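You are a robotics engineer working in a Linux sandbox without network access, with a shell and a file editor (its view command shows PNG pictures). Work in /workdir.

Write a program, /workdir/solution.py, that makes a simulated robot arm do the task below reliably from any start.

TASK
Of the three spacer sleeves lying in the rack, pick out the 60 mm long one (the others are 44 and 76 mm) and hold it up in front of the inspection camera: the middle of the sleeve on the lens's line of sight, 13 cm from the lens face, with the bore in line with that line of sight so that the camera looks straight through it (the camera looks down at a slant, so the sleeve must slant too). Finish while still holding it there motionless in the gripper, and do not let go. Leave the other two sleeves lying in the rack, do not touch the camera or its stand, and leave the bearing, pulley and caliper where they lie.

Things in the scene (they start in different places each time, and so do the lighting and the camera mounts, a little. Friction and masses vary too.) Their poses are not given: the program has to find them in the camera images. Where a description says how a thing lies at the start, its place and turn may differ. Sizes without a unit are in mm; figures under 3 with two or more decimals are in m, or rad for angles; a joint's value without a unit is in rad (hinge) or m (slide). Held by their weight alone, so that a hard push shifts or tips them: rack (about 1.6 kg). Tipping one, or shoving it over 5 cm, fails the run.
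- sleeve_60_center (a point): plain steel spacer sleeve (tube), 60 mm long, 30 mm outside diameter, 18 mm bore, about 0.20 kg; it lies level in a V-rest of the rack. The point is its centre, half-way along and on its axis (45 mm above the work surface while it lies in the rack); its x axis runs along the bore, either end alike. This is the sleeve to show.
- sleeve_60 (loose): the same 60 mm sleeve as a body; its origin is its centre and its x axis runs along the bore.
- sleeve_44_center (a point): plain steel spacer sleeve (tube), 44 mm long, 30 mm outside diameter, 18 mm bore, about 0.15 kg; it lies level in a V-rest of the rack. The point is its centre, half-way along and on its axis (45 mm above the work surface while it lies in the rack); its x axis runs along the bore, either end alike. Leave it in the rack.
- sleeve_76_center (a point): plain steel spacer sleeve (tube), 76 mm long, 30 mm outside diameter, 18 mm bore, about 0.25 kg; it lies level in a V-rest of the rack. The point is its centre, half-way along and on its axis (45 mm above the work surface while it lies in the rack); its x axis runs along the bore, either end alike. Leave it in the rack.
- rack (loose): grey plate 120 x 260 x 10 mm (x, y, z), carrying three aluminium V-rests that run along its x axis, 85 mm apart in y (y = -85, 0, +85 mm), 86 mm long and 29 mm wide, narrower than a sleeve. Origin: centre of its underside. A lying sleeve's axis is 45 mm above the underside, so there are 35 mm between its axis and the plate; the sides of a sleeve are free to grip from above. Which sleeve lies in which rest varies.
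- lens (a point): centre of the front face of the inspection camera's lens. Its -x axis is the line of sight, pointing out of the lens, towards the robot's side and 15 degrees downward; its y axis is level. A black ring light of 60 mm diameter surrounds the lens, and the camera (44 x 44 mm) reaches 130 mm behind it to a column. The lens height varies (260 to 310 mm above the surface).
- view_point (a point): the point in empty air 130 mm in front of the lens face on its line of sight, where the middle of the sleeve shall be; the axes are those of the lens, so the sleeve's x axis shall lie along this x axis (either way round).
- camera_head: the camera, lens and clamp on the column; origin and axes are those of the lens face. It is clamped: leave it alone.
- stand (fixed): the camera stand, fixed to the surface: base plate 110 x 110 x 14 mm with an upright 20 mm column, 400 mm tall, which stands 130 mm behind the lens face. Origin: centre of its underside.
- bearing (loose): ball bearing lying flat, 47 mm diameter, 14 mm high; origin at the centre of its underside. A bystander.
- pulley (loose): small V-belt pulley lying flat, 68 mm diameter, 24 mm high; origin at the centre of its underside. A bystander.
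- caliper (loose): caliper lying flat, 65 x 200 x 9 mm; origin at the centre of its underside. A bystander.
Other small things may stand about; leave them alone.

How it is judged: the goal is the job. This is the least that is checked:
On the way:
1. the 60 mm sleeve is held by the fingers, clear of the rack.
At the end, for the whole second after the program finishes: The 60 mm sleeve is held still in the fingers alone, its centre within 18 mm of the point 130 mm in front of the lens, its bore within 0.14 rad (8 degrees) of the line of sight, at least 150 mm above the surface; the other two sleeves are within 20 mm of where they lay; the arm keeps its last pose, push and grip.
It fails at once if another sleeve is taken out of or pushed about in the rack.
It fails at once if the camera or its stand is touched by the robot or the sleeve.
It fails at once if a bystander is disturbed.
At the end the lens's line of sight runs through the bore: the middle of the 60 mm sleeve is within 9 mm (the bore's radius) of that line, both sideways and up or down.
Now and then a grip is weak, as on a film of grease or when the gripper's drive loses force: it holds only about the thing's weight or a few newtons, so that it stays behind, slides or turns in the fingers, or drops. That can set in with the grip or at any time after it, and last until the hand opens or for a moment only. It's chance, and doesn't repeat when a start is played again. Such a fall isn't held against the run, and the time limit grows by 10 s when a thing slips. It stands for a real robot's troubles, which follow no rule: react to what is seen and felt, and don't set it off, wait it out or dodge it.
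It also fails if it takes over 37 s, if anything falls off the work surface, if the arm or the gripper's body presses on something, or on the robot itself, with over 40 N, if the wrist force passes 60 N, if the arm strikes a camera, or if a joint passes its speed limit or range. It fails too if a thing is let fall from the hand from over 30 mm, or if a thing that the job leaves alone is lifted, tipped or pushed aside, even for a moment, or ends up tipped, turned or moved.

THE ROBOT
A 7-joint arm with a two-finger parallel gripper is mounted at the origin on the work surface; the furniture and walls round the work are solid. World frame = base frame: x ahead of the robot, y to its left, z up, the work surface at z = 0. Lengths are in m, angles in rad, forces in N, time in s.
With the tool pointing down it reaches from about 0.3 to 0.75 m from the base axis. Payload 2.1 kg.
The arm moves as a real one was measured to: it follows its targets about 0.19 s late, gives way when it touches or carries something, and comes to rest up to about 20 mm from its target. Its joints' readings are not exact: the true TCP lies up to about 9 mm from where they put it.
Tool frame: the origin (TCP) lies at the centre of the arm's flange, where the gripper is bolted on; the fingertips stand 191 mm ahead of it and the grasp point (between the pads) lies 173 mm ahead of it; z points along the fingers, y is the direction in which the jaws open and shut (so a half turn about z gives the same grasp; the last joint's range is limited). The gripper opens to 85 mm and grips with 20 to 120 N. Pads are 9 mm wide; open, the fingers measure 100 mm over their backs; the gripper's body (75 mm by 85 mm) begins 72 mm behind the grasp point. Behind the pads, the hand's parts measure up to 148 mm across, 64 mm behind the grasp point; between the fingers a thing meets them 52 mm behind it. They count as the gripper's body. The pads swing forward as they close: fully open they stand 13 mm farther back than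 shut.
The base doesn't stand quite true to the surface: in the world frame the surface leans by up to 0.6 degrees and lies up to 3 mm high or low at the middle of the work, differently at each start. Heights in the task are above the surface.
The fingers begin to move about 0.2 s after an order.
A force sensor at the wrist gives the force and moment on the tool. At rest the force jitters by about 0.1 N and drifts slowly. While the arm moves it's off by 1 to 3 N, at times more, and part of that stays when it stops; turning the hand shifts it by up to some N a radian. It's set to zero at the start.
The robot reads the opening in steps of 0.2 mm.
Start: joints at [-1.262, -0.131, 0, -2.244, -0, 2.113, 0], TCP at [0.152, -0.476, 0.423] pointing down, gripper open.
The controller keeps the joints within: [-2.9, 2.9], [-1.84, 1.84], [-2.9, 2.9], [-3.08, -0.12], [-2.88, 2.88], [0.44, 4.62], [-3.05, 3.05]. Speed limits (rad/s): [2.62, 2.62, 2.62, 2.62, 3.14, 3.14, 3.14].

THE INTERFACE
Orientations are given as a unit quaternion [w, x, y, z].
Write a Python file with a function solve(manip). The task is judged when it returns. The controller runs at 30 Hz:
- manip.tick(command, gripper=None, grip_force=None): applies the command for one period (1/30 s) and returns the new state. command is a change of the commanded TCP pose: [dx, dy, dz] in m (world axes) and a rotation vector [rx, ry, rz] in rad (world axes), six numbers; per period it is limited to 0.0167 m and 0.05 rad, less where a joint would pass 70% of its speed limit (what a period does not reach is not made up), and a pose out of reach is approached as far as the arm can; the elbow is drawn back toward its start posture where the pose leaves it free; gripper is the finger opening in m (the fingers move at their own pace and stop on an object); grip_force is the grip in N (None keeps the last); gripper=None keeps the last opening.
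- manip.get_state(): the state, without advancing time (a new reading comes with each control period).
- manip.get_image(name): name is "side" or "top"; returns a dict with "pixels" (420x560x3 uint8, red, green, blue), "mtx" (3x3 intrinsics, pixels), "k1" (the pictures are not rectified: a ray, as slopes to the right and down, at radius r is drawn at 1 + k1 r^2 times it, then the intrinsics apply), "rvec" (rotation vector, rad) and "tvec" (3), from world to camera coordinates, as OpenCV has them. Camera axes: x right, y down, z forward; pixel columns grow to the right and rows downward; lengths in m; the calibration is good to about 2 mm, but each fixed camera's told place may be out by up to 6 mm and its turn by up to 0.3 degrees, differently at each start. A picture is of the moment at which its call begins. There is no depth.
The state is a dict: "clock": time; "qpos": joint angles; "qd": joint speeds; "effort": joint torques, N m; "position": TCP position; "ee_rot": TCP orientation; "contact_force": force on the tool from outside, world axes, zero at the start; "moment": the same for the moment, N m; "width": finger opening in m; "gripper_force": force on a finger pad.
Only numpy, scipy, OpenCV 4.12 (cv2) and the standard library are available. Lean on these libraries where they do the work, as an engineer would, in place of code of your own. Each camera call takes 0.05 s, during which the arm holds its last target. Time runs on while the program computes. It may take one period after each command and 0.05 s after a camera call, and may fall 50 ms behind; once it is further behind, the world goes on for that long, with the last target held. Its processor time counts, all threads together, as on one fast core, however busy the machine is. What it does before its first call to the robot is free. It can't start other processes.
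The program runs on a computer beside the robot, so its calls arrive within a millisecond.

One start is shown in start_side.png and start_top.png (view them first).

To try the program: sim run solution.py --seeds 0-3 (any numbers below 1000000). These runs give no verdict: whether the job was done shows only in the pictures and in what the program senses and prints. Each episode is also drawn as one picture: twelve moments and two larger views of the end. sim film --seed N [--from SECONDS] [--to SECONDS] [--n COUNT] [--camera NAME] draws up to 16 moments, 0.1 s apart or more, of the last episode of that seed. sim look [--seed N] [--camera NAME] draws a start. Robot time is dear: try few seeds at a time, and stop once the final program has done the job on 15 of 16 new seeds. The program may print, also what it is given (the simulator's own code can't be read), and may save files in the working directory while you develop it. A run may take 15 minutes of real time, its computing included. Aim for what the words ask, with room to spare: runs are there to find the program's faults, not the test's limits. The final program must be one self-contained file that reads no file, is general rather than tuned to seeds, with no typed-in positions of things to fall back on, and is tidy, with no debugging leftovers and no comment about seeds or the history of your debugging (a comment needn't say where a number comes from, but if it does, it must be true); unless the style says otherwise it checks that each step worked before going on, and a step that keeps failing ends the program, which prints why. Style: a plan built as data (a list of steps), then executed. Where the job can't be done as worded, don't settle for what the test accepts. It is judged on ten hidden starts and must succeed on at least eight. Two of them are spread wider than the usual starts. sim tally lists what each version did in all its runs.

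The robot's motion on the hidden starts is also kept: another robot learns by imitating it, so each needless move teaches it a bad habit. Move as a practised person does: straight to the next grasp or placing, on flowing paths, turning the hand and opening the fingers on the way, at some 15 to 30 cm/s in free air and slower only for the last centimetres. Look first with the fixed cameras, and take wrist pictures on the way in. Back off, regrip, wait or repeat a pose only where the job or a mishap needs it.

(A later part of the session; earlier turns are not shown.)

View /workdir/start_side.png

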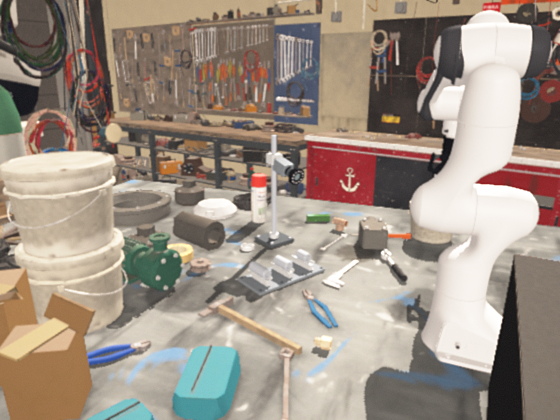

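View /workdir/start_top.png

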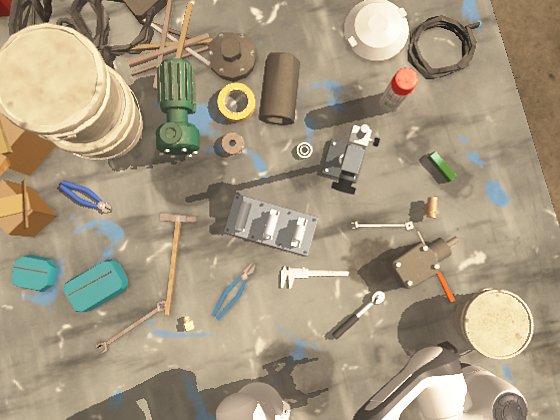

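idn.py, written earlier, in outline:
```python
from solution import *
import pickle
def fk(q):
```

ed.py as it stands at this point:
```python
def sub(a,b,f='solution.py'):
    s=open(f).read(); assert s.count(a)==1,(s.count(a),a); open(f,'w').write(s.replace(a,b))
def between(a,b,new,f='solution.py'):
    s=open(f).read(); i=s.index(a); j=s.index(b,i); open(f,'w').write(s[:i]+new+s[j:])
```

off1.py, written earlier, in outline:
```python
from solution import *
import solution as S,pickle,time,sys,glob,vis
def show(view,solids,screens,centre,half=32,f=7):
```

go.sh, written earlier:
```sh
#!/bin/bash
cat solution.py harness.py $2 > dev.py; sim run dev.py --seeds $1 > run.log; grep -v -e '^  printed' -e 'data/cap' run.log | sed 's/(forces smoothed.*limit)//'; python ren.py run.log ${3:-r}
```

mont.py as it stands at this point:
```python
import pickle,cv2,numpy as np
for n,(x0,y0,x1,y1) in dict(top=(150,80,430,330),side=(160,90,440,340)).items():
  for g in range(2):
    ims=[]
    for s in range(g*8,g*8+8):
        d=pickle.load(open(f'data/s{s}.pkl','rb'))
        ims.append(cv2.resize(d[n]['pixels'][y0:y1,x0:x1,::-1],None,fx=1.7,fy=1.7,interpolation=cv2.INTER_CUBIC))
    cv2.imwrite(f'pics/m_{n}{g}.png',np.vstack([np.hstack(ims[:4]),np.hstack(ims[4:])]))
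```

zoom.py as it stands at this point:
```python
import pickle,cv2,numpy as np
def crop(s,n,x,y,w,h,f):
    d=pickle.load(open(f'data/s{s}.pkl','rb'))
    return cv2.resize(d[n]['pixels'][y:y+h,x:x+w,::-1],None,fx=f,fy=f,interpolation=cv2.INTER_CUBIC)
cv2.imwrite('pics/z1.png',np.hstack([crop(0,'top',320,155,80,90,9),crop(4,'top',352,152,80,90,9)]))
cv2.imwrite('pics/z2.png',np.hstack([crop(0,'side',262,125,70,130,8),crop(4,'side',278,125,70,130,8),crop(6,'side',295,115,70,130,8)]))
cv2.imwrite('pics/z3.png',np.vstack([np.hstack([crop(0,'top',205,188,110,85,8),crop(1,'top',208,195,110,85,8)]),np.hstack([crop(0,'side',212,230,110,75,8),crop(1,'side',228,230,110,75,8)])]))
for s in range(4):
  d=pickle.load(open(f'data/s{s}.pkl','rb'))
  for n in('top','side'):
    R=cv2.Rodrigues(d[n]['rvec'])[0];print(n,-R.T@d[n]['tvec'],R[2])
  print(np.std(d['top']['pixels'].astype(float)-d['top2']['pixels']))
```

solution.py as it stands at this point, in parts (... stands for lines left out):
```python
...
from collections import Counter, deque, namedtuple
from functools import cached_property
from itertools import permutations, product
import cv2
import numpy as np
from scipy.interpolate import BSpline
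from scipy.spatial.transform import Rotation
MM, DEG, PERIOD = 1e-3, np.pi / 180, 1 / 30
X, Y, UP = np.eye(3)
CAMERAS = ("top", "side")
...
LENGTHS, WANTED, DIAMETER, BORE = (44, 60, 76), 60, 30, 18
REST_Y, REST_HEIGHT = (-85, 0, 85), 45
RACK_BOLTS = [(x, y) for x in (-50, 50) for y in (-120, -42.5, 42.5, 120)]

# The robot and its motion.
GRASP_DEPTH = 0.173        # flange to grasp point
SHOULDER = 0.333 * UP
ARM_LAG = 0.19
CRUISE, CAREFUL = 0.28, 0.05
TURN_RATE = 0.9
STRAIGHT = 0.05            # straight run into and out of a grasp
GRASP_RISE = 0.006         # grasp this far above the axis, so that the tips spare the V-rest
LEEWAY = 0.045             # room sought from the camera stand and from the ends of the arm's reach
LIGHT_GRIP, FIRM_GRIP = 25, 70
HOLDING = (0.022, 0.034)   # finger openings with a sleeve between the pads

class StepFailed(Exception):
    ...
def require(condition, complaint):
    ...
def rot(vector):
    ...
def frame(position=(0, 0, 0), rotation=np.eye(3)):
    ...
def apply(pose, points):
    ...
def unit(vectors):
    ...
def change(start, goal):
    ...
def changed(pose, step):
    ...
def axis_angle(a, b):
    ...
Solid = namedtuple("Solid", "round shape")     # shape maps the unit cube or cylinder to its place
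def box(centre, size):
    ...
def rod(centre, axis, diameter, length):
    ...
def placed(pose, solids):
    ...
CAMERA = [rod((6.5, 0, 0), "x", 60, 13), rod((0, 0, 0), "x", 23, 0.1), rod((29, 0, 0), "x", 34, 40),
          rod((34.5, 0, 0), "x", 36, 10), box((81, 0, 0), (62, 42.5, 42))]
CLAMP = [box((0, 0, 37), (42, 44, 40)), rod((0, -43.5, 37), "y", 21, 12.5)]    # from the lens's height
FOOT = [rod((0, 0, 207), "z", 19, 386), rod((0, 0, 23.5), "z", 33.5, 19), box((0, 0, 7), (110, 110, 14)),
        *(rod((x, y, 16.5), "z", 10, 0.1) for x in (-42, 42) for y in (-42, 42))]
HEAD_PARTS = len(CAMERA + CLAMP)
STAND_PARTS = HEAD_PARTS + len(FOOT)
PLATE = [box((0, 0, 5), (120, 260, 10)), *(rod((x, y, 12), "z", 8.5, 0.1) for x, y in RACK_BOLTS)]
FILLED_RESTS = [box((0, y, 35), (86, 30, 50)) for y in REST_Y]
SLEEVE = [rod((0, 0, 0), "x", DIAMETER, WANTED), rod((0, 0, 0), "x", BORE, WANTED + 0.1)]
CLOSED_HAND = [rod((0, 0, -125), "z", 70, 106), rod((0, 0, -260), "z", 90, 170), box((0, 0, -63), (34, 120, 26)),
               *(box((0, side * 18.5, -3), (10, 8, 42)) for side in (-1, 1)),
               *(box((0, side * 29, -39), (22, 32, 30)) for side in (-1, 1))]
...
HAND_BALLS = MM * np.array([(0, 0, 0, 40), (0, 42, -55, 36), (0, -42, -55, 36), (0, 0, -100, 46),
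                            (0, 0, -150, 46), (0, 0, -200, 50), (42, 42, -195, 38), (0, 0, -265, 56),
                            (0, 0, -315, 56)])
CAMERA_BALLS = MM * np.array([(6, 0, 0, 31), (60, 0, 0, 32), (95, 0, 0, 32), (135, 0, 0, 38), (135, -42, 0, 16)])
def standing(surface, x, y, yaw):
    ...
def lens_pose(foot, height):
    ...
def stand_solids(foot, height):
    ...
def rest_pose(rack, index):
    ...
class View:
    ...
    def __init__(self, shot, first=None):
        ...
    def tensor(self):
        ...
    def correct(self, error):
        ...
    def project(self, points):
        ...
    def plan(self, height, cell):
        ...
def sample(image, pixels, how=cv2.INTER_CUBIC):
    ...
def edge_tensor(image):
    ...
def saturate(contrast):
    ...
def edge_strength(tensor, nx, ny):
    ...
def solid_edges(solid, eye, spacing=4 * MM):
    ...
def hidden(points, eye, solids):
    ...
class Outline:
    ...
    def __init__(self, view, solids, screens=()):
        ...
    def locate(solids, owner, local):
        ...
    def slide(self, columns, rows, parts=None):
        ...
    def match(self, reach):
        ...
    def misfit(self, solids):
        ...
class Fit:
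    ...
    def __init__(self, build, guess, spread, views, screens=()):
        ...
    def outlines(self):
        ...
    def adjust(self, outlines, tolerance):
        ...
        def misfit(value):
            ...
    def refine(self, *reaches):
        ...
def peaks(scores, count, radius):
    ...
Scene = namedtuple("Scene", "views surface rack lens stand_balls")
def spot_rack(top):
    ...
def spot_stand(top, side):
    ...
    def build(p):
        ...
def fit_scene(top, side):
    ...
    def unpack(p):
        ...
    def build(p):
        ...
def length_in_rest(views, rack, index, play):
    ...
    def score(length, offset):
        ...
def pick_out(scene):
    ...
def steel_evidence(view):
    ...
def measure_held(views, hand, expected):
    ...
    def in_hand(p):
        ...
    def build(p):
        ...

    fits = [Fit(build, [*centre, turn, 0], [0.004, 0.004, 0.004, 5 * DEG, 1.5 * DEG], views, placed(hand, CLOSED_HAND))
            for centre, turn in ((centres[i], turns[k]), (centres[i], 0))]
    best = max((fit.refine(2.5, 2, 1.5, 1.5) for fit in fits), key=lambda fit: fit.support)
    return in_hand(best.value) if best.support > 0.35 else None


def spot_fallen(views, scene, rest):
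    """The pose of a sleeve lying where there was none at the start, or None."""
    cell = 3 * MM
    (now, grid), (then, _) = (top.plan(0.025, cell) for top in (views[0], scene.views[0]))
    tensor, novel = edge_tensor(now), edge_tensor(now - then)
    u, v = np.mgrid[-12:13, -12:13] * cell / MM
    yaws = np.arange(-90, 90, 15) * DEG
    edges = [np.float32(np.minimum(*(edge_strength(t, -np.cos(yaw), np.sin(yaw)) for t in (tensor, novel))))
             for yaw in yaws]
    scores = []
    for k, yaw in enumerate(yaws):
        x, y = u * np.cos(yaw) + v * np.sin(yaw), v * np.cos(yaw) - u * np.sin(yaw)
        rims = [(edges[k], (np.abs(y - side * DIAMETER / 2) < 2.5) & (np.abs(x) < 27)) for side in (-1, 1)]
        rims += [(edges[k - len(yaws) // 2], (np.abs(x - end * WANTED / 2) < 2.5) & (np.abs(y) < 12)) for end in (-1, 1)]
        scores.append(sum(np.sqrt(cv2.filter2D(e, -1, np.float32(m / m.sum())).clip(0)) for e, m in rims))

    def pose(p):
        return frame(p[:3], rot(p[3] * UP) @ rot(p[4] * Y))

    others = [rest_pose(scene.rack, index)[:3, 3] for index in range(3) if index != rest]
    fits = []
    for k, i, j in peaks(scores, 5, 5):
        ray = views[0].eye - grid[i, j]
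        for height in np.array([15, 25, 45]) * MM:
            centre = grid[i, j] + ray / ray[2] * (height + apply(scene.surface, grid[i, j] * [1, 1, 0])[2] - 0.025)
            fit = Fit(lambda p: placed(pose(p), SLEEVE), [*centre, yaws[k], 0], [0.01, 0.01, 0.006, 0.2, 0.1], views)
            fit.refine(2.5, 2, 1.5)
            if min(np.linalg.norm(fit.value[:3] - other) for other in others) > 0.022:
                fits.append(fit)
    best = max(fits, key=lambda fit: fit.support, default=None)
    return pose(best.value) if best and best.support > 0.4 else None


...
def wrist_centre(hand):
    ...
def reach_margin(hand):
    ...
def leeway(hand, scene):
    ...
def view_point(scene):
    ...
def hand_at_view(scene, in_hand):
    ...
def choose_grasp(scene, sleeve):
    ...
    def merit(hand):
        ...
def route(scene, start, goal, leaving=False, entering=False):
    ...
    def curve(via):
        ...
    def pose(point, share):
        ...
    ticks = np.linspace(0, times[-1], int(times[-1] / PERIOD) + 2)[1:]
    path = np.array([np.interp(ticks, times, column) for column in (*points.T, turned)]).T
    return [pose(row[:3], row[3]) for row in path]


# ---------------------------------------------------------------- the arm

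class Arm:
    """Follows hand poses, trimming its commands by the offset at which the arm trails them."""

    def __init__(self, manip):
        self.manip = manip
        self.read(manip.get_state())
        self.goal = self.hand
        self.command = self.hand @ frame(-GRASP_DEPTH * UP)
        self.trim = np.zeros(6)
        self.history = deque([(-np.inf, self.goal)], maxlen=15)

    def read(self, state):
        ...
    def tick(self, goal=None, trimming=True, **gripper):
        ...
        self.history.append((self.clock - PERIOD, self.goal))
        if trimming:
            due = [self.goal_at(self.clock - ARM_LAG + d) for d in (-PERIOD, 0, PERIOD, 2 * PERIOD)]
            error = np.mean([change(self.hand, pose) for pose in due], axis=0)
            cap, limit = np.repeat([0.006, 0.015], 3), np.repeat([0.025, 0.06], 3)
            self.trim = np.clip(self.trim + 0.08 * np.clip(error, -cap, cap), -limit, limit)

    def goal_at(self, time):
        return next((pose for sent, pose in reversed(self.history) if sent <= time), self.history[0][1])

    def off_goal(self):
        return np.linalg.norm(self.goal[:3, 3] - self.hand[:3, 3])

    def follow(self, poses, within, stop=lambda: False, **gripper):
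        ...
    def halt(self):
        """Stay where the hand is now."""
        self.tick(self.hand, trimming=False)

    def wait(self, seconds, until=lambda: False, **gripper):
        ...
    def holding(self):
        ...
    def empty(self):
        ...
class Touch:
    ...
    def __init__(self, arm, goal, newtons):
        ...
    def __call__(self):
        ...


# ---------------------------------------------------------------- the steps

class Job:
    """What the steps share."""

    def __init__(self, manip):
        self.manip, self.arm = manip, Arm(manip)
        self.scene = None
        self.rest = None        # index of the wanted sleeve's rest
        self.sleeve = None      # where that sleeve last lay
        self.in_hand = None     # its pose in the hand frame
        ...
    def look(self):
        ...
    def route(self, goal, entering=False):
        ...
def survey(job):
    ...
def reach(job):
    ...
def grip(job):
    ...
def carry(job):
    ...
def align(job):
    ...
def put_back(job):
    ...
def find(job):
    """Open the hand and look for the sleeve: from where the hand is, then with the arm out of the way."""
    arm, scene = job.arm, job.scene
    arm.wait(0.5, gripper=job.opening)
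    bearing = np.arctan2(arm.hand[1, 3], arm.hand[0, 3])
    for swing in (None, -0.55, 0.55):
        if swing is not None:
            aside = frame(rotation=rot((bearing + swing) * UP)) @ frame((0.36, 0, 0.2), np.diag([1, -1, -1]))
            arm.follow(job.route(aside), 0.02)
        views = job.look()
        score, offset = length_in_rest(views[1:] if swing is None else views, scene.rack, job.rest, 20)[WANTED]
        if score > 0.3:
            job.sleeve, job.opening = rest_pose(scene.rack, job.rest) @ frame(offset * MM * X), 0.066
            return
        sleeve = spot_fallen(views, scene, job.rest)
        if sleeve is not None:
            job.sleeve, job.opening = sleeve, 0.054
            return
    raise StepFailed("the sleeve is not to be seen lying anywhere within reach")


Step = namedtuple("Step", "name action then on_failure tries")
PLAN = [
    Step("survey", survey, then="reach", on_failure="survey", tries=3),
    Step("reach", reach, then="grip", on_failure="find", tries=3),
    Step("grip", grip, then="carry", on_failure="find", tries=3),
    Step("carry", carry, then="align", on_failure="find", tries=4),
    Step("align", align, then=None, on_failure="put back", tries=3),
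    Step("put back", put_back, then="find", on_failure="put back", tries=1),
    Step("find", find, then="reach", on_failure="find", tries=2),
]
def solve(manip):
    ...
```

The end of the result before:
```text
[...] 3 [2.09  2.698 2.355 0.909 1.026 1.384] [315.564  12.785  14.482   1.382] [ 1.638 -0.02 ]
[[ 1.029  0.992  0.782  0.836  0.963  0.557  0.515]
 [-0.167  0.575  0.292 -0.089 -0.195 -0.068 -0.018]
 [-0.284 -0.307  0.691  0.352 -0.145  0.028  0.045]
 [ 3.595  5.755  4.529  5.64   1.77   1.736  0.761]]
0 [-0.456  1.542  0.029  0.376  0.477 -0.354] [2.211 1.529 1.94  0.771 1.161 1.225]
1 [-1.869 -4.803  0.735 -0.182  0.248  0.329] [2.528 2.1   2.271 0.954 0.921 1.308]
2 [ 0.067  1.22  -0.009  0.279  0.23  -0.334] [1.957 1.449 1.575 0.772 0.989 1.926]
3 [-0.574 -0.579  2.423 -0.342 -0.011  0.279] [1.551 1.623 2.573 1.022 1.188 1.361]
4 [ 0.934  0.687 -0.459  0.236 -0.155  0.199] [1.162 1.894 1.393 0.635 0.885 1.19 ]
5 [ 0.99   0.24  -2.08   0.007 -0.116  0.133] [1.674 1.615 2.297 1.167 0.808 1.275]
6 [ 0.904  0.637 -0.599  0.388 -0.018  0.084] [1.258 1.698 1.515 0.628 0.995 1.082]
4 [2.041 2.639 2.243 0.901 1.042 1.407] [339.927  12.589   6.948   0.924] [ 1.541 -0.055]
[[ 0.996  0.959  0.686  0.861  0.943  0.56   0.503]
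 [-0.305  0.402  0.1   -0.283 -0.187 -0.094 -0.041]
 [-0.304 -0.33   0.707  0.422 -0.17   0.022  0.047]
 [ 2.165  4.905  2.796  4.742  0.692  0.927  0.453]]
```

```bash
cd /workdir; cat > armsim.py <<'E'
from idn import *
Q0=np.array([-1.262,-0.1284,0,-2.2449,0,2.1126,0])
Kq=np.array([40,30,50,25,35,25,10.])
class Sim:
    def __init__(s,fs=1.,delay=2,ds=1.):
        s.q=Q0.copy(); s.qc=Q0.copy(); s.qd=np.zeros(7); s.t=0; s.buf=[Q0.copy()]*delay; s.f=np.array([1.06,1.03,.89,.81,.98,.55,.52])*fs; s.ds=ds; s.load=0
    def get_state(s):
        T,_=fk(s.q); return dict(clock=s.t,width=.028,gripper_force=25,contact_force=np.zeros(3),position=T[:3,3],ee_rot=np.roll(Rotation.from_matrix(T[:3,:3]).as_quat(),1),qpos=s.q.copy(),qd=s.qd.copy())
    def tick(s,c,**k):
        T,J=fk(s.qc); G=changed(T,np.array(c,float)); P=np.linalg.pinv(J)
        s.qc=s.qc+P@c+.03*(np.eye(7)-P@J)@(Q0-s.qc); T,J=fk(s.qc); s.qc=s.qc+P@change(T,G)
        s.buf.append(s.qc); qc=s.buf.pop(0); _,J=fk(s.q)
        C=lambda a,b:J.T@(np.repeat([a,b],3)[:,None]*J)
        K=np.diag(Kq)+C(290,13); D=(np.diag([5,6.6,6.2,6.5,2.8,2.5,1.06])+C(20,1.9))*s.ds; M=np.diag([.3,.7,.4,.2,.05,.05,.04])+C(1.8,.03); h=1/150
        for _ in range(5):
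            v=s.qd
            for _ in range(4): v=np.linalg.solve(M+h*D+h*np.diag(s.f/np.hypot(v,.004)),M@s.qd+h*(K@(qc-s.q)-J[2]*s.load))
            s.qd=v; s.q=s.q+h*v
        s.t+=1/30; return s.get_state()
if __name__=='__main__':
  for r in runs[:1]+runs[4:5]:
    m=Sim(); prev=F(r[0][0])
    for i,(st,c) in enumerate(r[:200]):
        o=m.tick(change(prev,c)); prev=c
        if i%10==0: G=frame(.173*UP); print(i,change(c@G,F(st)@G)[:3].round(4)*1e3,change(c@G,F(o)@G)[:3].round(4)*1e3)
E
OMP_NUM_THREADS=1 python armsim.py
```

```text
0 [ 0. -0.  0.] [-0.  0.  0.]
10 [ -6.5 -11.9  -0.6] [ -6.2 -12.1  -0.1]
20 [-21.  -47.8  -5.6] [-17.6 -45.7  -1.3]
30 [-24.4 -76.8   0.8] [-19.  -69.2   4.6]
40 [-22.6 -79.1  11.8] [-17.8 -68.1  12.8]
50 [-26.8 -58.5  21.1] [-23.2 -48.8  20.6]
60 [-32.9 -34.8  30. ] [-29.6 -31.6  29.8]
70 [-30.6 -13.5  23.1] [-27.5 -15.3  22.2]
80 [-18.2  -1.9   9.8] [-16.8  -3.1  10.3]
90 [-9.  -0.9 -0.3] [-8.6  1.6  2.5]
100 [-7.7  0.3 -0.5] [-6.5  1.6  2.4]
110 [-8.1  0.2 -0.2] [-6.3  1.4  2.3]
120 [-11.3  -0.3   0.8] [-9.6  1.1  3. ]
130 [-9.4 -0.3  0.8] [-8.3  0.2  3.3]
140 [-8.  -0.4 -0.1] [-6.7  0.3  2.5]
150 [-7.4 -0.3 14.1] [-5.4 -0.7 16. ]
160 [-7.1 -0.5 24.1] [-2.9 -0.9 24.7]
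170 [-9.6 -2.3  2.4] [-6.8 -5.1  3.8]
180 [-7.1  0.9 -1.1] [-5.4 -2.5  1.3]
190 [-5.5  1.7 -1.2] [-3.  -2.3  1.5]
0 [-0.9 -1.7  0.4] [-0.9 -1.7  0.4]
10 [-16.8 -30.3   2. ] [-15.6 -30.    3.5]
20 [-23.6 -58.1   1.9] [-18.5 -52.6   5.5]
30 [-13.9 -53.5   7.3] [-10.9 -48.6   9.1]
40 [-15.8 -43.2   7.5] [-12.6 -39.3   8.8]
50 [-22.5 -39.8   7.6] [-18.3 -36.2   8.8]
60 [-29.8 -44.8  15.3] [-25.2 -39.9  17.6]
70 [-38.9 -47.7  20.8] [-35.3 -42.6  21.8]
80 [-27.7 -20.7  39.4] [-26.7 -15.7  37. ]
90 [-14.   -1.9  23.9] [-15.2  -1.9  21.5]
100 [-6.9 -2.2 -2.5] [-6.5 -0.6  0.5]
110 [-0.6  0.2 -7.5] [-0.3  2.8 -3.6]
120 [  5.4   1.2 -10.1] [ 5.7  2.3 -6.5]
130 [ 3.6  0.1 -6.7] [ 5.2  2.6 -3.5]
140 [  4.9   0.  -11.6] [ 6.3  2.5 -8.1]
150 [ 14.3   0.8 -29.8] [ 15.4  10.8 -21.9]
160 [ 25.2  15.6 -34.8] [ 23.2  18.7 -29.1]
170 [ 33.7  39.3 -20.2] [ 30.9  30.7 -16.5]
180 [ 29.9  43.  -18. ] [ 26.9  37.5 -13.9]
190 [ 14.6  28.1 -17.6] [ 11.1  22.  -14.5]
```

```bash
cd /workdir; cat > tune.py <<'E'
from armsim import *
import solution as S, sys, os
from multiprocessing import Pool
if not os.path.exists('data/routes.pkl'):
  R=[]
  for s in (0,1,2,8,12,13):
    d=pickle.load(open(f'data/s{s}.pkl','rb')); sc=fit_scene(View(d['top']),View(d['side'])); k,sl=pick_out(sc)
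    R.append((sc._replace(views=None),sl))
  pickle.dump(R,open('data/routes.pkl','wb'))
R=pickle.load(open('data/routes.pkl','rb'))
class A(Arm):
    def tick(self,goal=None,trimming=True,**k):
        kp,ki,lag,v0,leak=self.P
        prev=self.goal; self.goal=self.goal if goal is None else goal
        command=changed(self.goal,self.trim)@frame(-GRASP_DEPTH*UP)
        self.read(self.manip.tick(change(self.command,command))); self.command=command
        self.history.append((self.clock-PERIOD,self.goal))
        if trimming:
            due=[self.goal_at(self.clock-lag+1e-3+d*PERIOD) for d in (-2,0,2)]
            e=np.mean([change(self.hand,p) for p in due],0)
            v=np.linalg.norm(due[2][:3,3]-due[0][:3,3])/(4*PERIOD); g=1/(1+(v/v0)**2)
            self.I=self.I*(1-leak*(1-g))+g*ki*e
            self.trim=self.I+kp*e
def run(P,verbose=False):
  out=[]
  for n,(sc,sl) in enumerate(R):
    m=Sim(fs=(1,1.25)[n%2],delay=(2,3,3)[n%3],ds=(1.2,1,1.1)[n%3]); a=A(m); a.P=P; a.I=np.zeros(6)
    g=choose_grasp(sc,sl); v=hand_at_view(sc,np.linalg.inv(g)@sl); lat=0;over=0
    for p in route(sc,a.goal,g,False,True):
        a.tick(p); e=(np.linalg.inv(g)@a.hand)[:3,3]
        if e[2]>-.035: lat=max(lat,abs(e[1]))
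    E=[]
    for i in range(30): a.tick(); E.append((np.linalg.inv(g)@a.hand)[:3,3])
    E=np.array(E); m.load=2
    for p in route(sc,a.goal,v,True): a.tick(p)
    V=[]
    for i in range(30): a.tick(); V.append(np.linalg.norm(a.hand[:3,3]-v[:3,3]))
    v2=frame((.002,-.003,.003))@v
    for p in route(sc,a.goal,v2): a.tick(p)
    W=[]
    for i in range(30): a.tick(); W.append(np.linalg.norm(a.hand[:3,3]-v2[:3,3]))
    out.append([lat,*np.abs(E[8]),E[:,2].max(),np.linalg.norm(E[16]),np.linalg.norm(E[29]),V[8],V[16],V[29],W[8],W[16],W[29]])
  return P,np.array(out)*1e3
if __name__=='__main__':
  np.set_printoptions(precision=1)
  Ps=list(product((.5,1.,1.4),(.04,.08,.13),(.167,.2),(.05,.12),(.1,)))
  for P,o in sorted(Pool(4).map(run,Ps),key=lambda r:r[1].mean()): print(P,'%.2f'%o.mean(),o.mean(0),o.max(0)[:5])
E
OMP_NUM_THREADS=1 python tune.py
```

```text
(1.0, 0.13, 0.2, 0.12, 0.1) 1.60 [4.  2.  1.5 0.3 1.2 1.6 2.4 1.9 1.4 1.1 1.6 1.1 0.8] [6.7 4.9 3.3 1.  2.1]
(1.0, 0.08, 0.2, 0.12, 0.1) 1.62 [4.  2.2 1.4 0.5 0.7 1.1 1.3 2.5 2.  1.2 2.  1.2 1. ] [6.9 3.9 2.  1.1 2.5]
(1.0, 0.13, 0.2, 0.05, 0.1) 1.67 [4.2 2.5 1.4 1.1 0.6 1.2 1.2 3.1 1.7 0.7 1.9 1.1 0.9] [7.3 3.7 2.6 1.7 2.3]
(0.5, 0.13, 0.2, 0.12, 0.1) 1.70 [3.1 0.3 0.9 1.4 1.8 2.6 2.6 2.1 1.4 1.8 1.8 1.4 0.9] [4.9 0.7 3.  2.5 3.1]
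(0.5, 0.13, 0.167, 0.05, 0.1) 1.78 [4.3 1.8 1.  0.8 0.9 1.6 1.8 3.3 1.3 1.5 2.2 1.5 1.2] [6.8 3.  1.4 2.  2. ]
(0.5, 0.08, 0.2, 0.12, 0.1) 1.78 [3.4 1.1 0.9 1.  1.2 1.7 1.9 3.  1.9 1.6 2.3 1.7 1.4] [5.6 1.9 1.9 1.5 2.9]
(1.0, 0.08, 0.167, 0.12, 0.1) 1.80 [4.8 2.5 1.6 0.5 1.4 1.7 1.7 2.1 1.9 1.2 2.  1.2 0.9] [7.7 5.1 3.3 1.  3. ]
(1.0, 0.13, 0.167, 0.05, 0.1) 1.84 [5.  2.9 2.1 0.5 1.  1.6 1.6 2.7 1.7 0.8 1.9 1.2 0.8] [8.1 4.7 3.9 1.  2.7]
(0.5, 0.08, 0.167, 0.12, 0.1) 1.84 [3.7 0.8 0.7 1.2 1.8 2.  2.5 2.5 1.8 1.6 2.3 1.7 1.4] [5.8 1.5 1.9 2.5 3.5]
(1.0, 0.08, 0.2, 0.05, 0.1) 1.86 [4.3 2.8 1.4 1.3 0.1 1.5 1.  3.6 2.6 1.3 2.1 1.3 1. ] [7.4 4.1 2.5 1.7 1.8]
(0.5, 0.13, 0.2, 0.05, 0.1) 1.89 [4.  2.1 1.1 1.3 0.8 1.6 1.5 4.1 1.5 1.6 2.3 1.5 1.2] [6.4 3.4 2.1 2.7 1.8]
(0.5, 0.13, 0.167, 0.12, 0.1) 1.91 [3.4 0.6 0.9 2.1 2.6 3.2 2.7 1.9 1.7 1.8 1.7 1.3 0.8] [5.1 1.1 3.9 3.7 4.4]
(1.0, 0.13, 0.167, 0.12, 0.1) 1.93 [4.7 2.3 1.9 0.9 2.  2.3 2.9 1.6 1.5 1.3 1.8 1.1 0.8] [7.6 6.1 3.5 1.5 2.8]
(1.0, 0.08, 0.167, 0.05, 0.1) 1.93 [5.  3.1 2.1 0.7 0.4 1.6 1.  3.2 2.6 1.3 2.  1.3 0.9] [8.1 4.3 3.6 1.1 2.1]
(1.0, 0.04, 0.2, 0.12, 0.1) 1.96 [4.2 2.5 1.4 1.  0.1 1.5 1.2 3.3 2.9 2.  2.4 1.7 1.3] [7.2 3.7 2.2 1.4 2. ]
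(1.0, 0.04, 0.167, 0.12, 0.1) 2.00 [4.9 2.8 1.9 0.4 0.6 1.5 1.1 2.9 2.8 2.  2.2 1.6 1.2] [7.9 4.1 3.3 0.6 2.3]
(0.5, 0.08, 0.167, 0.05, 0.1) 2.06 [4.4 2.4 1.3 1.2 0.4 2.1 1.2 4.2 2.7 1.6 2.3 1.7 1.4] [7.  3.9 2.1 2.6 2. ]
(0.5, 0.04, 0.167, 0.12, 0.1) 2.13 [4.  2.1 1.  0.8 0.6 2.1 1.7 3.7 3.  2.5 2.7 2.  1.6] [6.4 3.2 1.8 1.8 3. ]
(0.5, 0.08, 0.2, 0.05, 0.1) 2.18 [4.  2.8 1.4 1.7 0.2 2.3 1.1 4.7 2.9 1.7 2.3 1.8 1.4] [6.6 4.2 2.3 3.2 1.9]
(1.0, 0.04, 0.2, 0.05, 0.1) 2.24 [ 4.3  3.   1.5  1.5 -0.4  2.1  1.5  3.9  3.4  2.4  2.6  1.9  1.4] [7.4 4.5 2.6 1.8 1.5]
(0.5, 0.04, 0.2, 0.12, 0.1) 2.25 [3.8 2.3 1.2 1.2 0.2 2.3 1.6 4.2 3.3 2.7 2.8 2.1 1.6] [6.2 3.5 2.4 2.6 2.6]
(1.0, 0.04, 0.167, 0.05, 0.1) 2.27 [ 5.1  3.3  2.2  0.9 -0.1  2.   1.3  3.6  3.4  2.3  2.3  1.9  1.4] [8.2 4.7 3.4 1.2 1.7]
(0.5, 0.04, 0.167, 0.05, 0.1) 2.61 [ 4.4  3.1  1.6  1.6 -0.4  3.1  2.   4.9  4.   3.   2.8  2.1  1.5] [7.1 4.7 2.7 3.2 2.1]
(1.4, 0.04, 0.2, 0.12, 0.1) 2.69 [6.1 3.4 4.1 1.  1.  4.  2.  3.5 2.9 1.9 2.2 1.7 1.3] [11.9  9.1  8.1  1.3  3.5]
(1.4, 0.08, 0.2, 0.05, 0.1) 2.69 [5.9 3.6 4.1 1.  0.9 4.1 2.5 3.8 3.1 1.5 2.1 1.5 0.9] [11.3  8.7  8.1  1.4  3.4]
(1.4, 0.04, 0.2, 0.05, 0.1) 2.71 [5.8 3.7 3.9 1.  0.6 3.6 2.1 3.7 3.1 2.2 2.4 1.9 1.4] [11.1  8.1  7.7  1.5  3.1]
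(0.5, 0.04, 0.2, 0.05, 0.1) 2.73 [ 4.1  3.3  1.7  2.1 -0.6  3.4  2.1  5.3  4.2  3.2  3.   2.3  1.5] [6.7 4.9 2.7 3.6 1.9]
(1.4, 0.08, 0.2, 0.12, 0.1) 2.89 [6.6 3.3 4.6 1.  1.6 5.  2.6 4.2 3.1 1.4 2.  1.3 0.9] [13.2 11.   9.3  2.1  3.7]
(1.4, 0.13, 0.2, 0.05, 0.1) 2.92 [6.1 3.5 4.4 1.1 1.3 5.1 3.4 4.4 3.2 1.2 2.2 1.4 0.6] [11.5  9.6  8.7  1.4  3.5]
(1.4, 0.04, 0.167, 0.05, 0.1) 3.10 [6.8 4.3 5.8 1.2 1.3 4.9 2.2 3.2 3.3 2.1 1.9 1.8 1.4] [13.6  8.3 12.1  2.5  3.3]
(1.4, 0.04, 0.167, 0.12, 0.1) 3.13 [7.1 4.1 6.1 1.3 1.8 5.3 2.4 2.9 2.9 1.9 1.9 1.7 1.2] [14.6  9.4 12.8  3.2  3.6]
(1.4, 0.08, 0.167, 0.05, 0.1) 3.16 [6.9 4.3 6.2 1.3 1.7 5.7 2.6 3.3 3.3 1.5 2.  1.5 0.8] [13.8  9.  12.9  3.   3.6]
(1.4, 0.13, 0.167, 0.05, 0.1) 3.55 [7.1 4.2 6.7 1.5 2.2 7.  3.9 3.9 4.  1.6 2.2 1.3 0.6] [14.2  9.9 13.9  3.6  4.1]
(1.4, 0.08, 0.167, 0.12, 0.1) 3.64 [7.8 4.  7.  1.8 2.6 7.  3.7 3.8 3.5 2.  2.1 1.2 0.7] [16.1 11.9 15.5  4.3  4.7]
(1.4, 0.13, 0.2, 0.12, 0.1) 9.48 [ 7.7  3.8  5.6  1.3  2.5  7.2  4.7 12.3 11.1 18.4 18.8 24.4  5.4] [15.2 14.7 12.8  3.2  4.9]
(1.4, 0.13, 0.167, 0.12, 0.1) 34.46 [  8.9   4.4   8.9   2.6   3.8  10.7   7.8  10.3  12.   41.5 106.5 109.4 121. ] [18.5 16.5 21.7  5.7  6.6]
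```

```bash
cd /workdir; python - <<'E'
from ed import *
between('class Arm:','    def __init__(self, manip)','''class Arm:
    """Follows hand poses, trimming its commands to make up for the arm's friction and sag."""

''')
sub("self.trim = np.zeros(6)\n","self.trim, self.offset = np.zeros((2, 6))\n")
between('        if trimming:','    def goal_at','''        if trimming:
            due = [self.goal_at(self.clock - ARM_LAG + ticks * PERIOD) for ticks in (-2, 0, 2)]
            error = np.mean([change(self.hand, pose) for pose in due], axis=0)
            speed = np.linalg.norm(due[2][:3, 3] - due[0][:3, 3]) / (4 * PERIOD)
            slow = 1 / (1 + (speed / 0.12) ** 2)      # at speed the error is mostly lag, not to be summed up
            self.offset = self.offset * (0.9 + 0.1 * slow) + 0.09 * slow * error
            self.offset = np.clip(self.offset, -OFFSET_LIMIT, OFFSET_LIMIT)
            self.trim = self.offset + 0.7 * error

''')
sub("ARM_LAG = 0.19\n","ARM_LAG = 0.19\nOFFSET_LIMIT = np.repeat([0.02, 0.06], 3)\n")
sub('''        self.tick(self.hand, trimming=False)''','''        self.trim, self.offset = np.zeros((2, 6))
        self.tick(self.hand, trimming=False)''')
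E
cp -r data data_old; cat > off2.py <<'E'
from off1 import *
rows=[]
for f in sys.argv[1:]:
    L=pickle.load(open(f,'rb')); sh=L['shots']; sc=fit_scene(View(sh[0][1]),View(sh[1][1])); k,sl=pick_out(sc)
    print(f,'rest',k,sl[:3,3]*1e3,'first',length_in_rest(sc.views[1:],sc.rack,k,20)[60],length_in_rest(sc.views,sc.rack,k,20)[60])
    for i in range(2,len(sh),2):
        vs=[View(sh[i+j][1],sc.views[j]) for j in (0,1)]; sup.clear(); p=spot_fallen(vs,sc,k)
        print('  %.1f'%sh[i][2]['clock'],'side %.2f %d'%length_in_rest(vs[1:],sc.rack,k,20)[60],'both %.2f %d'%length_in_rest(vs,sc.rack,k,20)[60],None if p is None else p[:3,3]*1e3,max(sup))
        if i<10: rows.append(np.vstack([show(v,placed(sl if p is None else p,SLEEVE),[],sl[:3,3],half=60,f=2) for v in vs]))
while len(rows)%8: rows.append(rows[0]*0)
cv2.imwrite('pics/z1.png',np.vstack([np.hstack(rows[i:i+8]) for i in range(0,len(rows),8)]))
E
OMP_NUM_THREADS=1 python off2.py data_old/r[0-3].pkl; ./go.sh 0-3
```

View /workdir/pics/z1.png

```text
data_old/r0.pkl rest 0 [508.2 -75.2  43.5] first (np.float64(0.6034938567052939), 4) (np.float64(0.5992679268466393), 4)
  4.9 side 0.26 6 both 0.25 2 None 0.34
  8.4 side 0.65 4 both 0.63 4 None 0.25
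  11.8 side 0.19 -1 both 0.24 1 [ 496.  -104.4   47.9] 0.45
  17.0 side -0.03 -11 both 0.12 4 None 0.37
  20.0 side 0.11 15 both 0.16 18 None 0.37
  22.9 side 0.14 17 both 0.19 18 None 0.28
  24.1 side 0.12 17 both 0.18 18 None 0.34
  26.2 side 0.12 11 both 0.17 18 None 0.32
  29.1 side 0.09 12 both 0.18 18 None 0.13
data_old/r1.pkl rest 2 [463.3  60.   44.9] first (np.float64(0.5710418311418162), -2) (np.float64(0.49520837952455476), 0)
  5.2 side -0.16 -6 both 0.01 0 None 0.25
  8.2 side 0.55 -2 both 0.50 0 None 0.2
  11.5 side -0.12 -6 both 0.01 -2 None 0.23
  14.5 side 0.60 -2 both 0.49 0 None 0.2
data_old/r2.pkl rest 2 [641.1  59.9  44.8] first (np.float64(0.5895174459216991), 1) (np.float64(0.7209271614510048), 0)
  5.6 side 0.17 -3 both 0.10 -3 [630.3  -6.1  43.3] 0.43
  12.0 side 0.60 1 both 0.23 1 None 0.37
  19.3 side 0.21 -9 both 0.18 -17 None 0.19
  20.7 side 0.21 -6 both 0.19 -17 None 0.23
data_old/r3.pkl rest 1 [469.2  59.6  43.4] first (np.float64(0.7825920342210027), 2) (np.float64(0.6935676680737745), 0)
  5.6 side 0.21 1 both 0.04 0 None 0.39
  8.7 side 0.76 2 both 0.68 0 None 0.17
  12.1 side 0.14 2 both -0.01 0 [357.9  60.5  26.1] 0.41
  17.2 side 0.78 2 both 0.70 0 [349.9  84.   11.4] 0.42
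  23.9 side 0.25 -20 both 0.20 -15 None 0.23
  25.1 side 0.25 -20 both 0.20 -15 None 0.35
seed 0: ran (11.02 s, 1.02 s of it while the program computed)
  peaks : {'wrist_N': 4.05, 'joint_speed': 0.62}
      7.3 held [-5.8  3.7  5.4] turn 0.1 err [-6.6 -2.2 -3.2] 0.0 deg
      8.6 held [-5.9  2.4  3.6] turn 0.9 err [-3.   1.5  2.1] 0.9 deg
      9.5 held [-6.2  3.5  3.6] turn 1.4 err [ 0.3 -0.9  0.3] 1.7 deg
    9.7 s: holding the 60 mm sleeve on the line of sight.
    survey@0.0 reach@0.0 grip@4.4 carry@5.1 align@7.2
seed 1: ran (10.2 s, 0.77 s of it while the program computed)
  peaks : {'wrist_N': 6.2, 'joint_speed': 0.29}
      7.5 held [-1.1 -1.7  3.8] turn 1.0 err [-2.2  1.2 -0. ] 1.0 deg
      8.7 held [-1.9 -2.4  3.8] turn 0.5 err [-1. -0. -0.] 0.5 deg
    8.9 s: holding the 60 mm sleeve on the line of sight.
    survey@0.0 reach@0.0 grip@4.1 carry@4.7 align@7.4
seed 2: ran (10.37 s, 0.73 s of it while the program computed)
  peaks : {'wrist_N': 6.15, 'joint_speed': 0.24}
      7.6 held [ 0.2 -3.2  4.9] turn 2.1 err [ 0.7  3.4 -1.2] 2.0 deg
      8.9 held [-0.  -3.6  5.9] turn 0.2 err [-1.5 -0.2 -1.5] 0.2 deg
    9.1 s: holding the 60 mm sleeve on the line of sight.
    survey@0.0 reach@0.0 grip@4.3 carry@4.9 align@7.5
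seed 3: ran (10.54 s, 0.78 s of it while the program computed)
  peaks : {'wrist_N': 3.35, 'joint_speed': 0.28}
      7.7 held [8.3 3.1 5.7] turn 0.6 err [ 7.8 -4.4  0.3] 0.6 deg
      9.1 held [9.  3.3 5.6] turn 1.2 err [-0.7 -1.1  1. ] 1.5 deg
    9.2 s: holding the 60 mm sleeve on the line of sight.
    survey@0.0 reach@0.0 grip@4.1 carry@4.7 align@7.6
seed 0 drawn, picture: /workdir/pics/film_31_0.png
seed 1 drawn, picture: /workdir/pics/film_31_1.png
seed 2 drawn, picture: /workdir/pics/film_31_2.png
seed 3 drawn, picture: /workdir/pics/film_31_3.png
4 run
```

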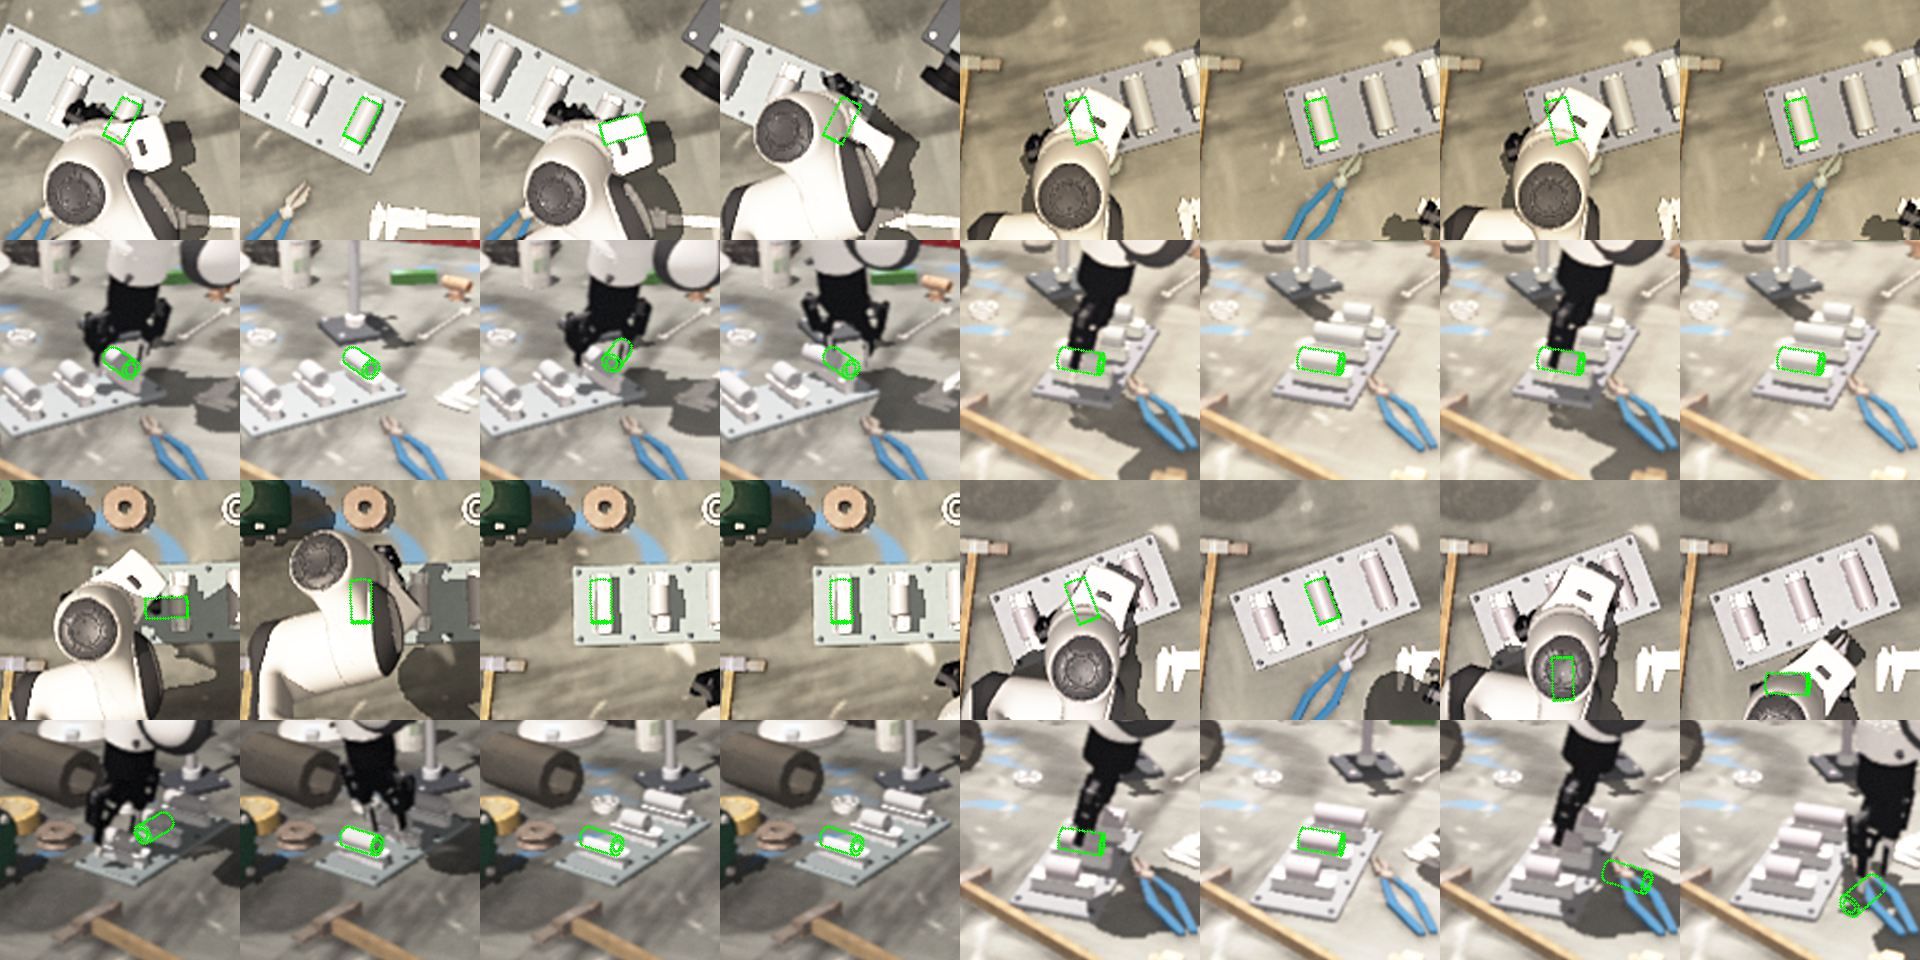

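```bash
cd /workdir; python - <<'E'
from ed import *
sub('''def spot_fallen(views, scene, rest):
    """The pose of a sleeve lying where there was none at the start, or None."""
    cell = 3 * MM
    (now, grid), (then, _) = (top.plan(0.025, cell) for top in (views[0], scene.views[0]))
    tensor, novel = edge_tensor(now), edge_tensor(now - then)
''','''def behind_arm(view, points, hand):
    """Which points the hand or the forearm may hide from a camera."""
    forearm = np.linspace(wrist_centre(hand), 0.6 * UP, 8)
    centres = np.vstack([apply(hand, HAND_BALLS[:, :3]), forearm]) - view.eye
    radii = np.r_[HAND_BALLS[:, 3], np.full(len(forearm), 0.11)]
    along = unit(points - view.eye) @ centres.T
    return ((centres ** 2).sum(1) - along ** 2 < radii ** 2).any(-1)


def spot_fallen(views, scene, rest, hand):
    """The pose of a sleeve lying where there was none at the start, or None."""
    cell, top = 3 * MM, views[0]
    image, grid = top.plan(0.025, cell)
    tensor, novel = edge_tensor(image), edge_tensor(sample(top.novel, top.project(grid)))
    in_sight = ~behind_arm(top, grid, hand)
''')
sub("for e, m in rims))","for e, m in rims) * in_sight)")
sub("ray = views[0].eye","ray = top.eye")
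sub("best.support > 0.4 ","best.support > 0.5 ")
sub("spot_fallen(views, scene, job.rest)","spot_fallen(views, scene, job.rest, arm.hand)")
sub("score > 0.3:","score > 0.38:")
E
python - <<'E'
import pickle,numpy as np
for s in range(4):
    L=pickle.load(open(f'/workdir/data/r{s}.pkl','rb')); qd=np.array([t[0]['qd'] for t in L['ticks']]); print(np.abs(qd).max(0).round(2),[L['ticks'][i][0]['clock'] for i in np.abs(qd).argmax(0)])
E
./go.sh 4-13
```

```text
[0.52 0.79 0.68 0.59 1.94 0.53 1.64] [2.0833, 3.1833, 3.3833, 1.5167, 3.0833, 2.65, 3.0833]
[0.62 0.75 0.27 0.65 0.54 0.57 0.86] [2.5333, 3.3333, 6.2333, 1.3667, 3.3667, 3.4, 6.2]
[0.5  0.63 0.32 0.57 0.58 0.4  0.71] [1.9417, 3.3417, 3.6417, 3.375, 3.1417, 2.4083, 6.375]
[0.61 0.75 0.32 0.65 0.29 0.56 0.8 ] [2.625, 3.3583, 6.2583, 1.3917, 3.425, 3.3917, 6.225]
seed 4: ran (10.82 s, 0.62 s of it while the program computed)
  peaks : {'wrist_N': 5.39, 'joint_speed': 0.34}
      8.1 held [-1.8 -2.4  4.1] turn 0.4 err [-3.5  3.  -0.5] 0.4 deg
      9.3 held [-1.5 -4.1  4.5] turn 0.5 err [-0.5  1.9 -0.5] 0.4 deg
    9.5 s: holding the 60 mm sleeve on the line of sight.
    survey@0.0 reach@0.0 grip@4.1 carry@4.8 align@8.0
seed 5: ran (27.52 s, 2.69 s of it while the program computed)
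  peaks : {'wrist_N': 10.58, 'joint_speed': 0.29}
      7.1 held [4.4 4.8 4.9] turn 0.4 err [ 3.6 -2.9  0.1] 0.5 deg
      8.3 held [4.2 2.4 4.2] turn 1.0 err [-1.   2.2  1. ] 1.4 deg
      9.2 held [4.1 0.7 2.1] turn 4.2 err [-1.7  1.6  1.4] 4.1 deg
      10.5 held [4.1 0.3 3.6] turn 1.7 err [-0.6 -0.9 -2.8] 1.9 deg
      11.6 held [3.9 4.7 5.2] turn 0.6 err [ 0.5 -4.7 -1.6] 0.5 deg
    12.7 s, align: the sleeve does not stay on the line of sight
      23.6 held [7.8 4.1 6.3] turn 0.5 err [ 7.3 -2.4 -0.6] 0.6 deg
      24.7 held [6.5 0.3 4.4] turn 1.5 err [-2.   3.1  1.2] 1.6 deg
      26.0 held [6.8 1.5 5.1] turn 0.3 err [-0.7 -1.  -0.4] 0.4 deg
    26.2 s: holding the 60 mm sleeve on the line of sight.
    survey@0.0 reach@0.0 grip@3.9 carry@4.6 align@7.0 put back@12.7 find@14.5 reach@18.2 grip@20.4 carry@21.1 align@23.5
seed 6: ran (11.79 s, 1.19 s of it while the program computed)
  peaks : {'wrist_N': 3.85, 'joint_speed': 0.26}
      8.3 held [ 0.8 -3.3  2.9] turn 0.2 err [-0.6  2.6  1.3] 0.3 deg
      9.6 held [1.  0.3 4. ] turn 0.6 err [-0.  -3.7 -0.7] 0.7 deg
      10.3 held [ 1.6 -0.4  3.7] turn 0.5 err [0.7 0.9 0.3] 0.6 deg
    10.5 s: holding the 60 mm sleeve on the line of sight.
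    survey@0.0 reach@0.0 grip@4.4 carry@5.1 align@8.2
seed 7: ran (9.38 s, 0.78 s of it while the program computed)
  peaks : {'wrist_N': 3.13, 'joint_speed': 0.33}
      6.7 held [3.1 2.4 5.6] turn 0.2 err [ 2.6 -4.  -1.7] 0.1 deg
      7.9 held [3.2 3.  5.9] turn 0.1 err [-0.1 -0.7 -1. ] 0.2 deg
    8.1 s: holding the 60 mm sleeve on the line of sight.
    survey@0.0 reach@0.0 grip@3.8 carry@4.5 align@6.6
seed 8: ran (11.34 s, 0.74 s of it while the program computed)
  peaks : {'wrist_N': 3.66, 'joint_speed': 0.29}
      8.5 held [7.9 3.9 4.1] turn 0.2 err [ 6.  -2.7  2.8] 0.3 deg
      9.8 held [8.  4.1 4.6] turn 1.1 err [ 0.1 -0.7 -2.8] 1.6 deg
    10.0 s: holding the 60 mm sleeve on the line of sight.
    survey@0.0 reach@0.0 grip@4.6 carry@5.3 align@8.4
seed 9: ran (12.22 s, 0.95 s of it while the program computed)
  peaks : {'wrist_N': 5.97, 'joint_speed': 0.27}
      6.8 held [-1.1 -4.6  6.8] turn 0.3 err [-1.2  5.3 -3.5] 0.4 deg
      8.1 held [ 0.7 -4.1  8.4] turn 6.0 err [ 1.4 -1.3 -1.3] 5.9 deg
      9.4 held [-1.8 -6.9  5. ] turn 1.6 err [-7.   1.4  3.4] 1.7 deg
      10.7 held [-1.  -7.3  4.8] turn 0.3 err [ 1.6  0.8 -0.9] 0.3 deg
    10.9 s: holding the 60 mm sleeve on the line of sight.
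    survey@0.0 reach@0.0 grip@3.7 carry@4.4 align@6.7
seed 10: ran (11.11 s, 0.61 s of it while the program computed)
  peaks : {'wrist_N': 5.35, 'joint_speed': 0.34}
      8.4 held [ 0.4 -2.8  4. ] turn 2.0 err [-1.4  4.2  1.1] 1.6 deg
      9.6 held [ 0.9 -4.7  3.2] turn 0.7 err [0.5 2.1 1.5] 0.6 deg
    9.8 s: holding the 60 mm sleeve on the line of sight.
    survey@0.0 reach@0.0 grip@4.5 carry@5.2 align@8.3
seed 11: ran (12.0 s, 1.1 s of it while the program computed)
  peaks : {'wrist_N': 3.37, 'joint_speed': 0.26}
      8.1 held [ 2.9 -2.2  7.7] turn 6.4 err [ 1.9  3.3 -3. ] 6.3 deg
      9.5 held [ 2.9 -1.9  5.1] turn 2.9 err [-3.   0.4  3.7] 3.2 deg
      10.5 held [ 3.1 -1.8  4.8] turn 2.1 err [ 0.6 -0.1 -0.5] 2.1 deg
    10.7 s: holding the 60 mm sleeve on the line of sight.
    survey@0.0 reach@0.0 grip@4.5 carry@5.1 align@8.0
seed 12: ran (11.84 s, 0.91 s of it while the program computed)
  peaks : {'wrist_N': 5.42, 'joint_speed': 0.62}
      9.0 held [-2.6 -7.9  2.4] turn 0.7 err [-4.   8.2  1.2] 0.7 deg
      10.4 held [-2.4 -7.   2.3] turn 0.6 err [-1.  -1.   0.3] 0.7 deg
    10.5 s: holding the 60 mm sleeve on the line of sight.
    survey@0.0 reach@0.0 grip@5.0 carry@5.6 align@8.9
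seed 13: ran (12.35 s, 1.12 s of it while the program computed)
  peaks : {'wrist_N': 4.49, 'joint_speed': 0.23}
      8.5 held [ 2.6 -0.1  4.3] turn 3.6 err [ 1.7 -0.6  0.2] 3.7 deg
      9.8 held [ 1.8 -0.8  2.2] turn 2.7 err [-2.4  1.6  2.6] 2.7 deg
      10.9 held [ 2.7 -1.1  2.9] turn 0.6 err [ 0.9  0.5 -1.3] 0.7 deg
    11.1 s: holding the 60 mm sleeve on the line of sight.
    survey@0.0 reach@0.0 grip@4.4 carry@5.1 align@8.4
seed 4 drawn, picture: /workdir/pics/film_41_4.png
seed 5 drawn, picture: /workdir/pics/film_41_5.png
seed 6 drawn, picture: /workdir/pics/film_41_6.png
seed 7 drawn, picture: /workdir/pics/film_41_7.png
seed 8 drawn, picture: /workdir/pics/film_41_8.png
seed 9 drawn, picture: /workdir/pics/film_41_9.png
seed 10 drawn, picture: /workdir/pics/film_41_10.png
seed 11 drawn, picture: /workdir/pics/film_41_11.png
seed 12 drawn, picture: /workdir/pics/film_41_12.png
seed 13 drawn, picture: /workdir/pics/film_41_13.png
10 run
```

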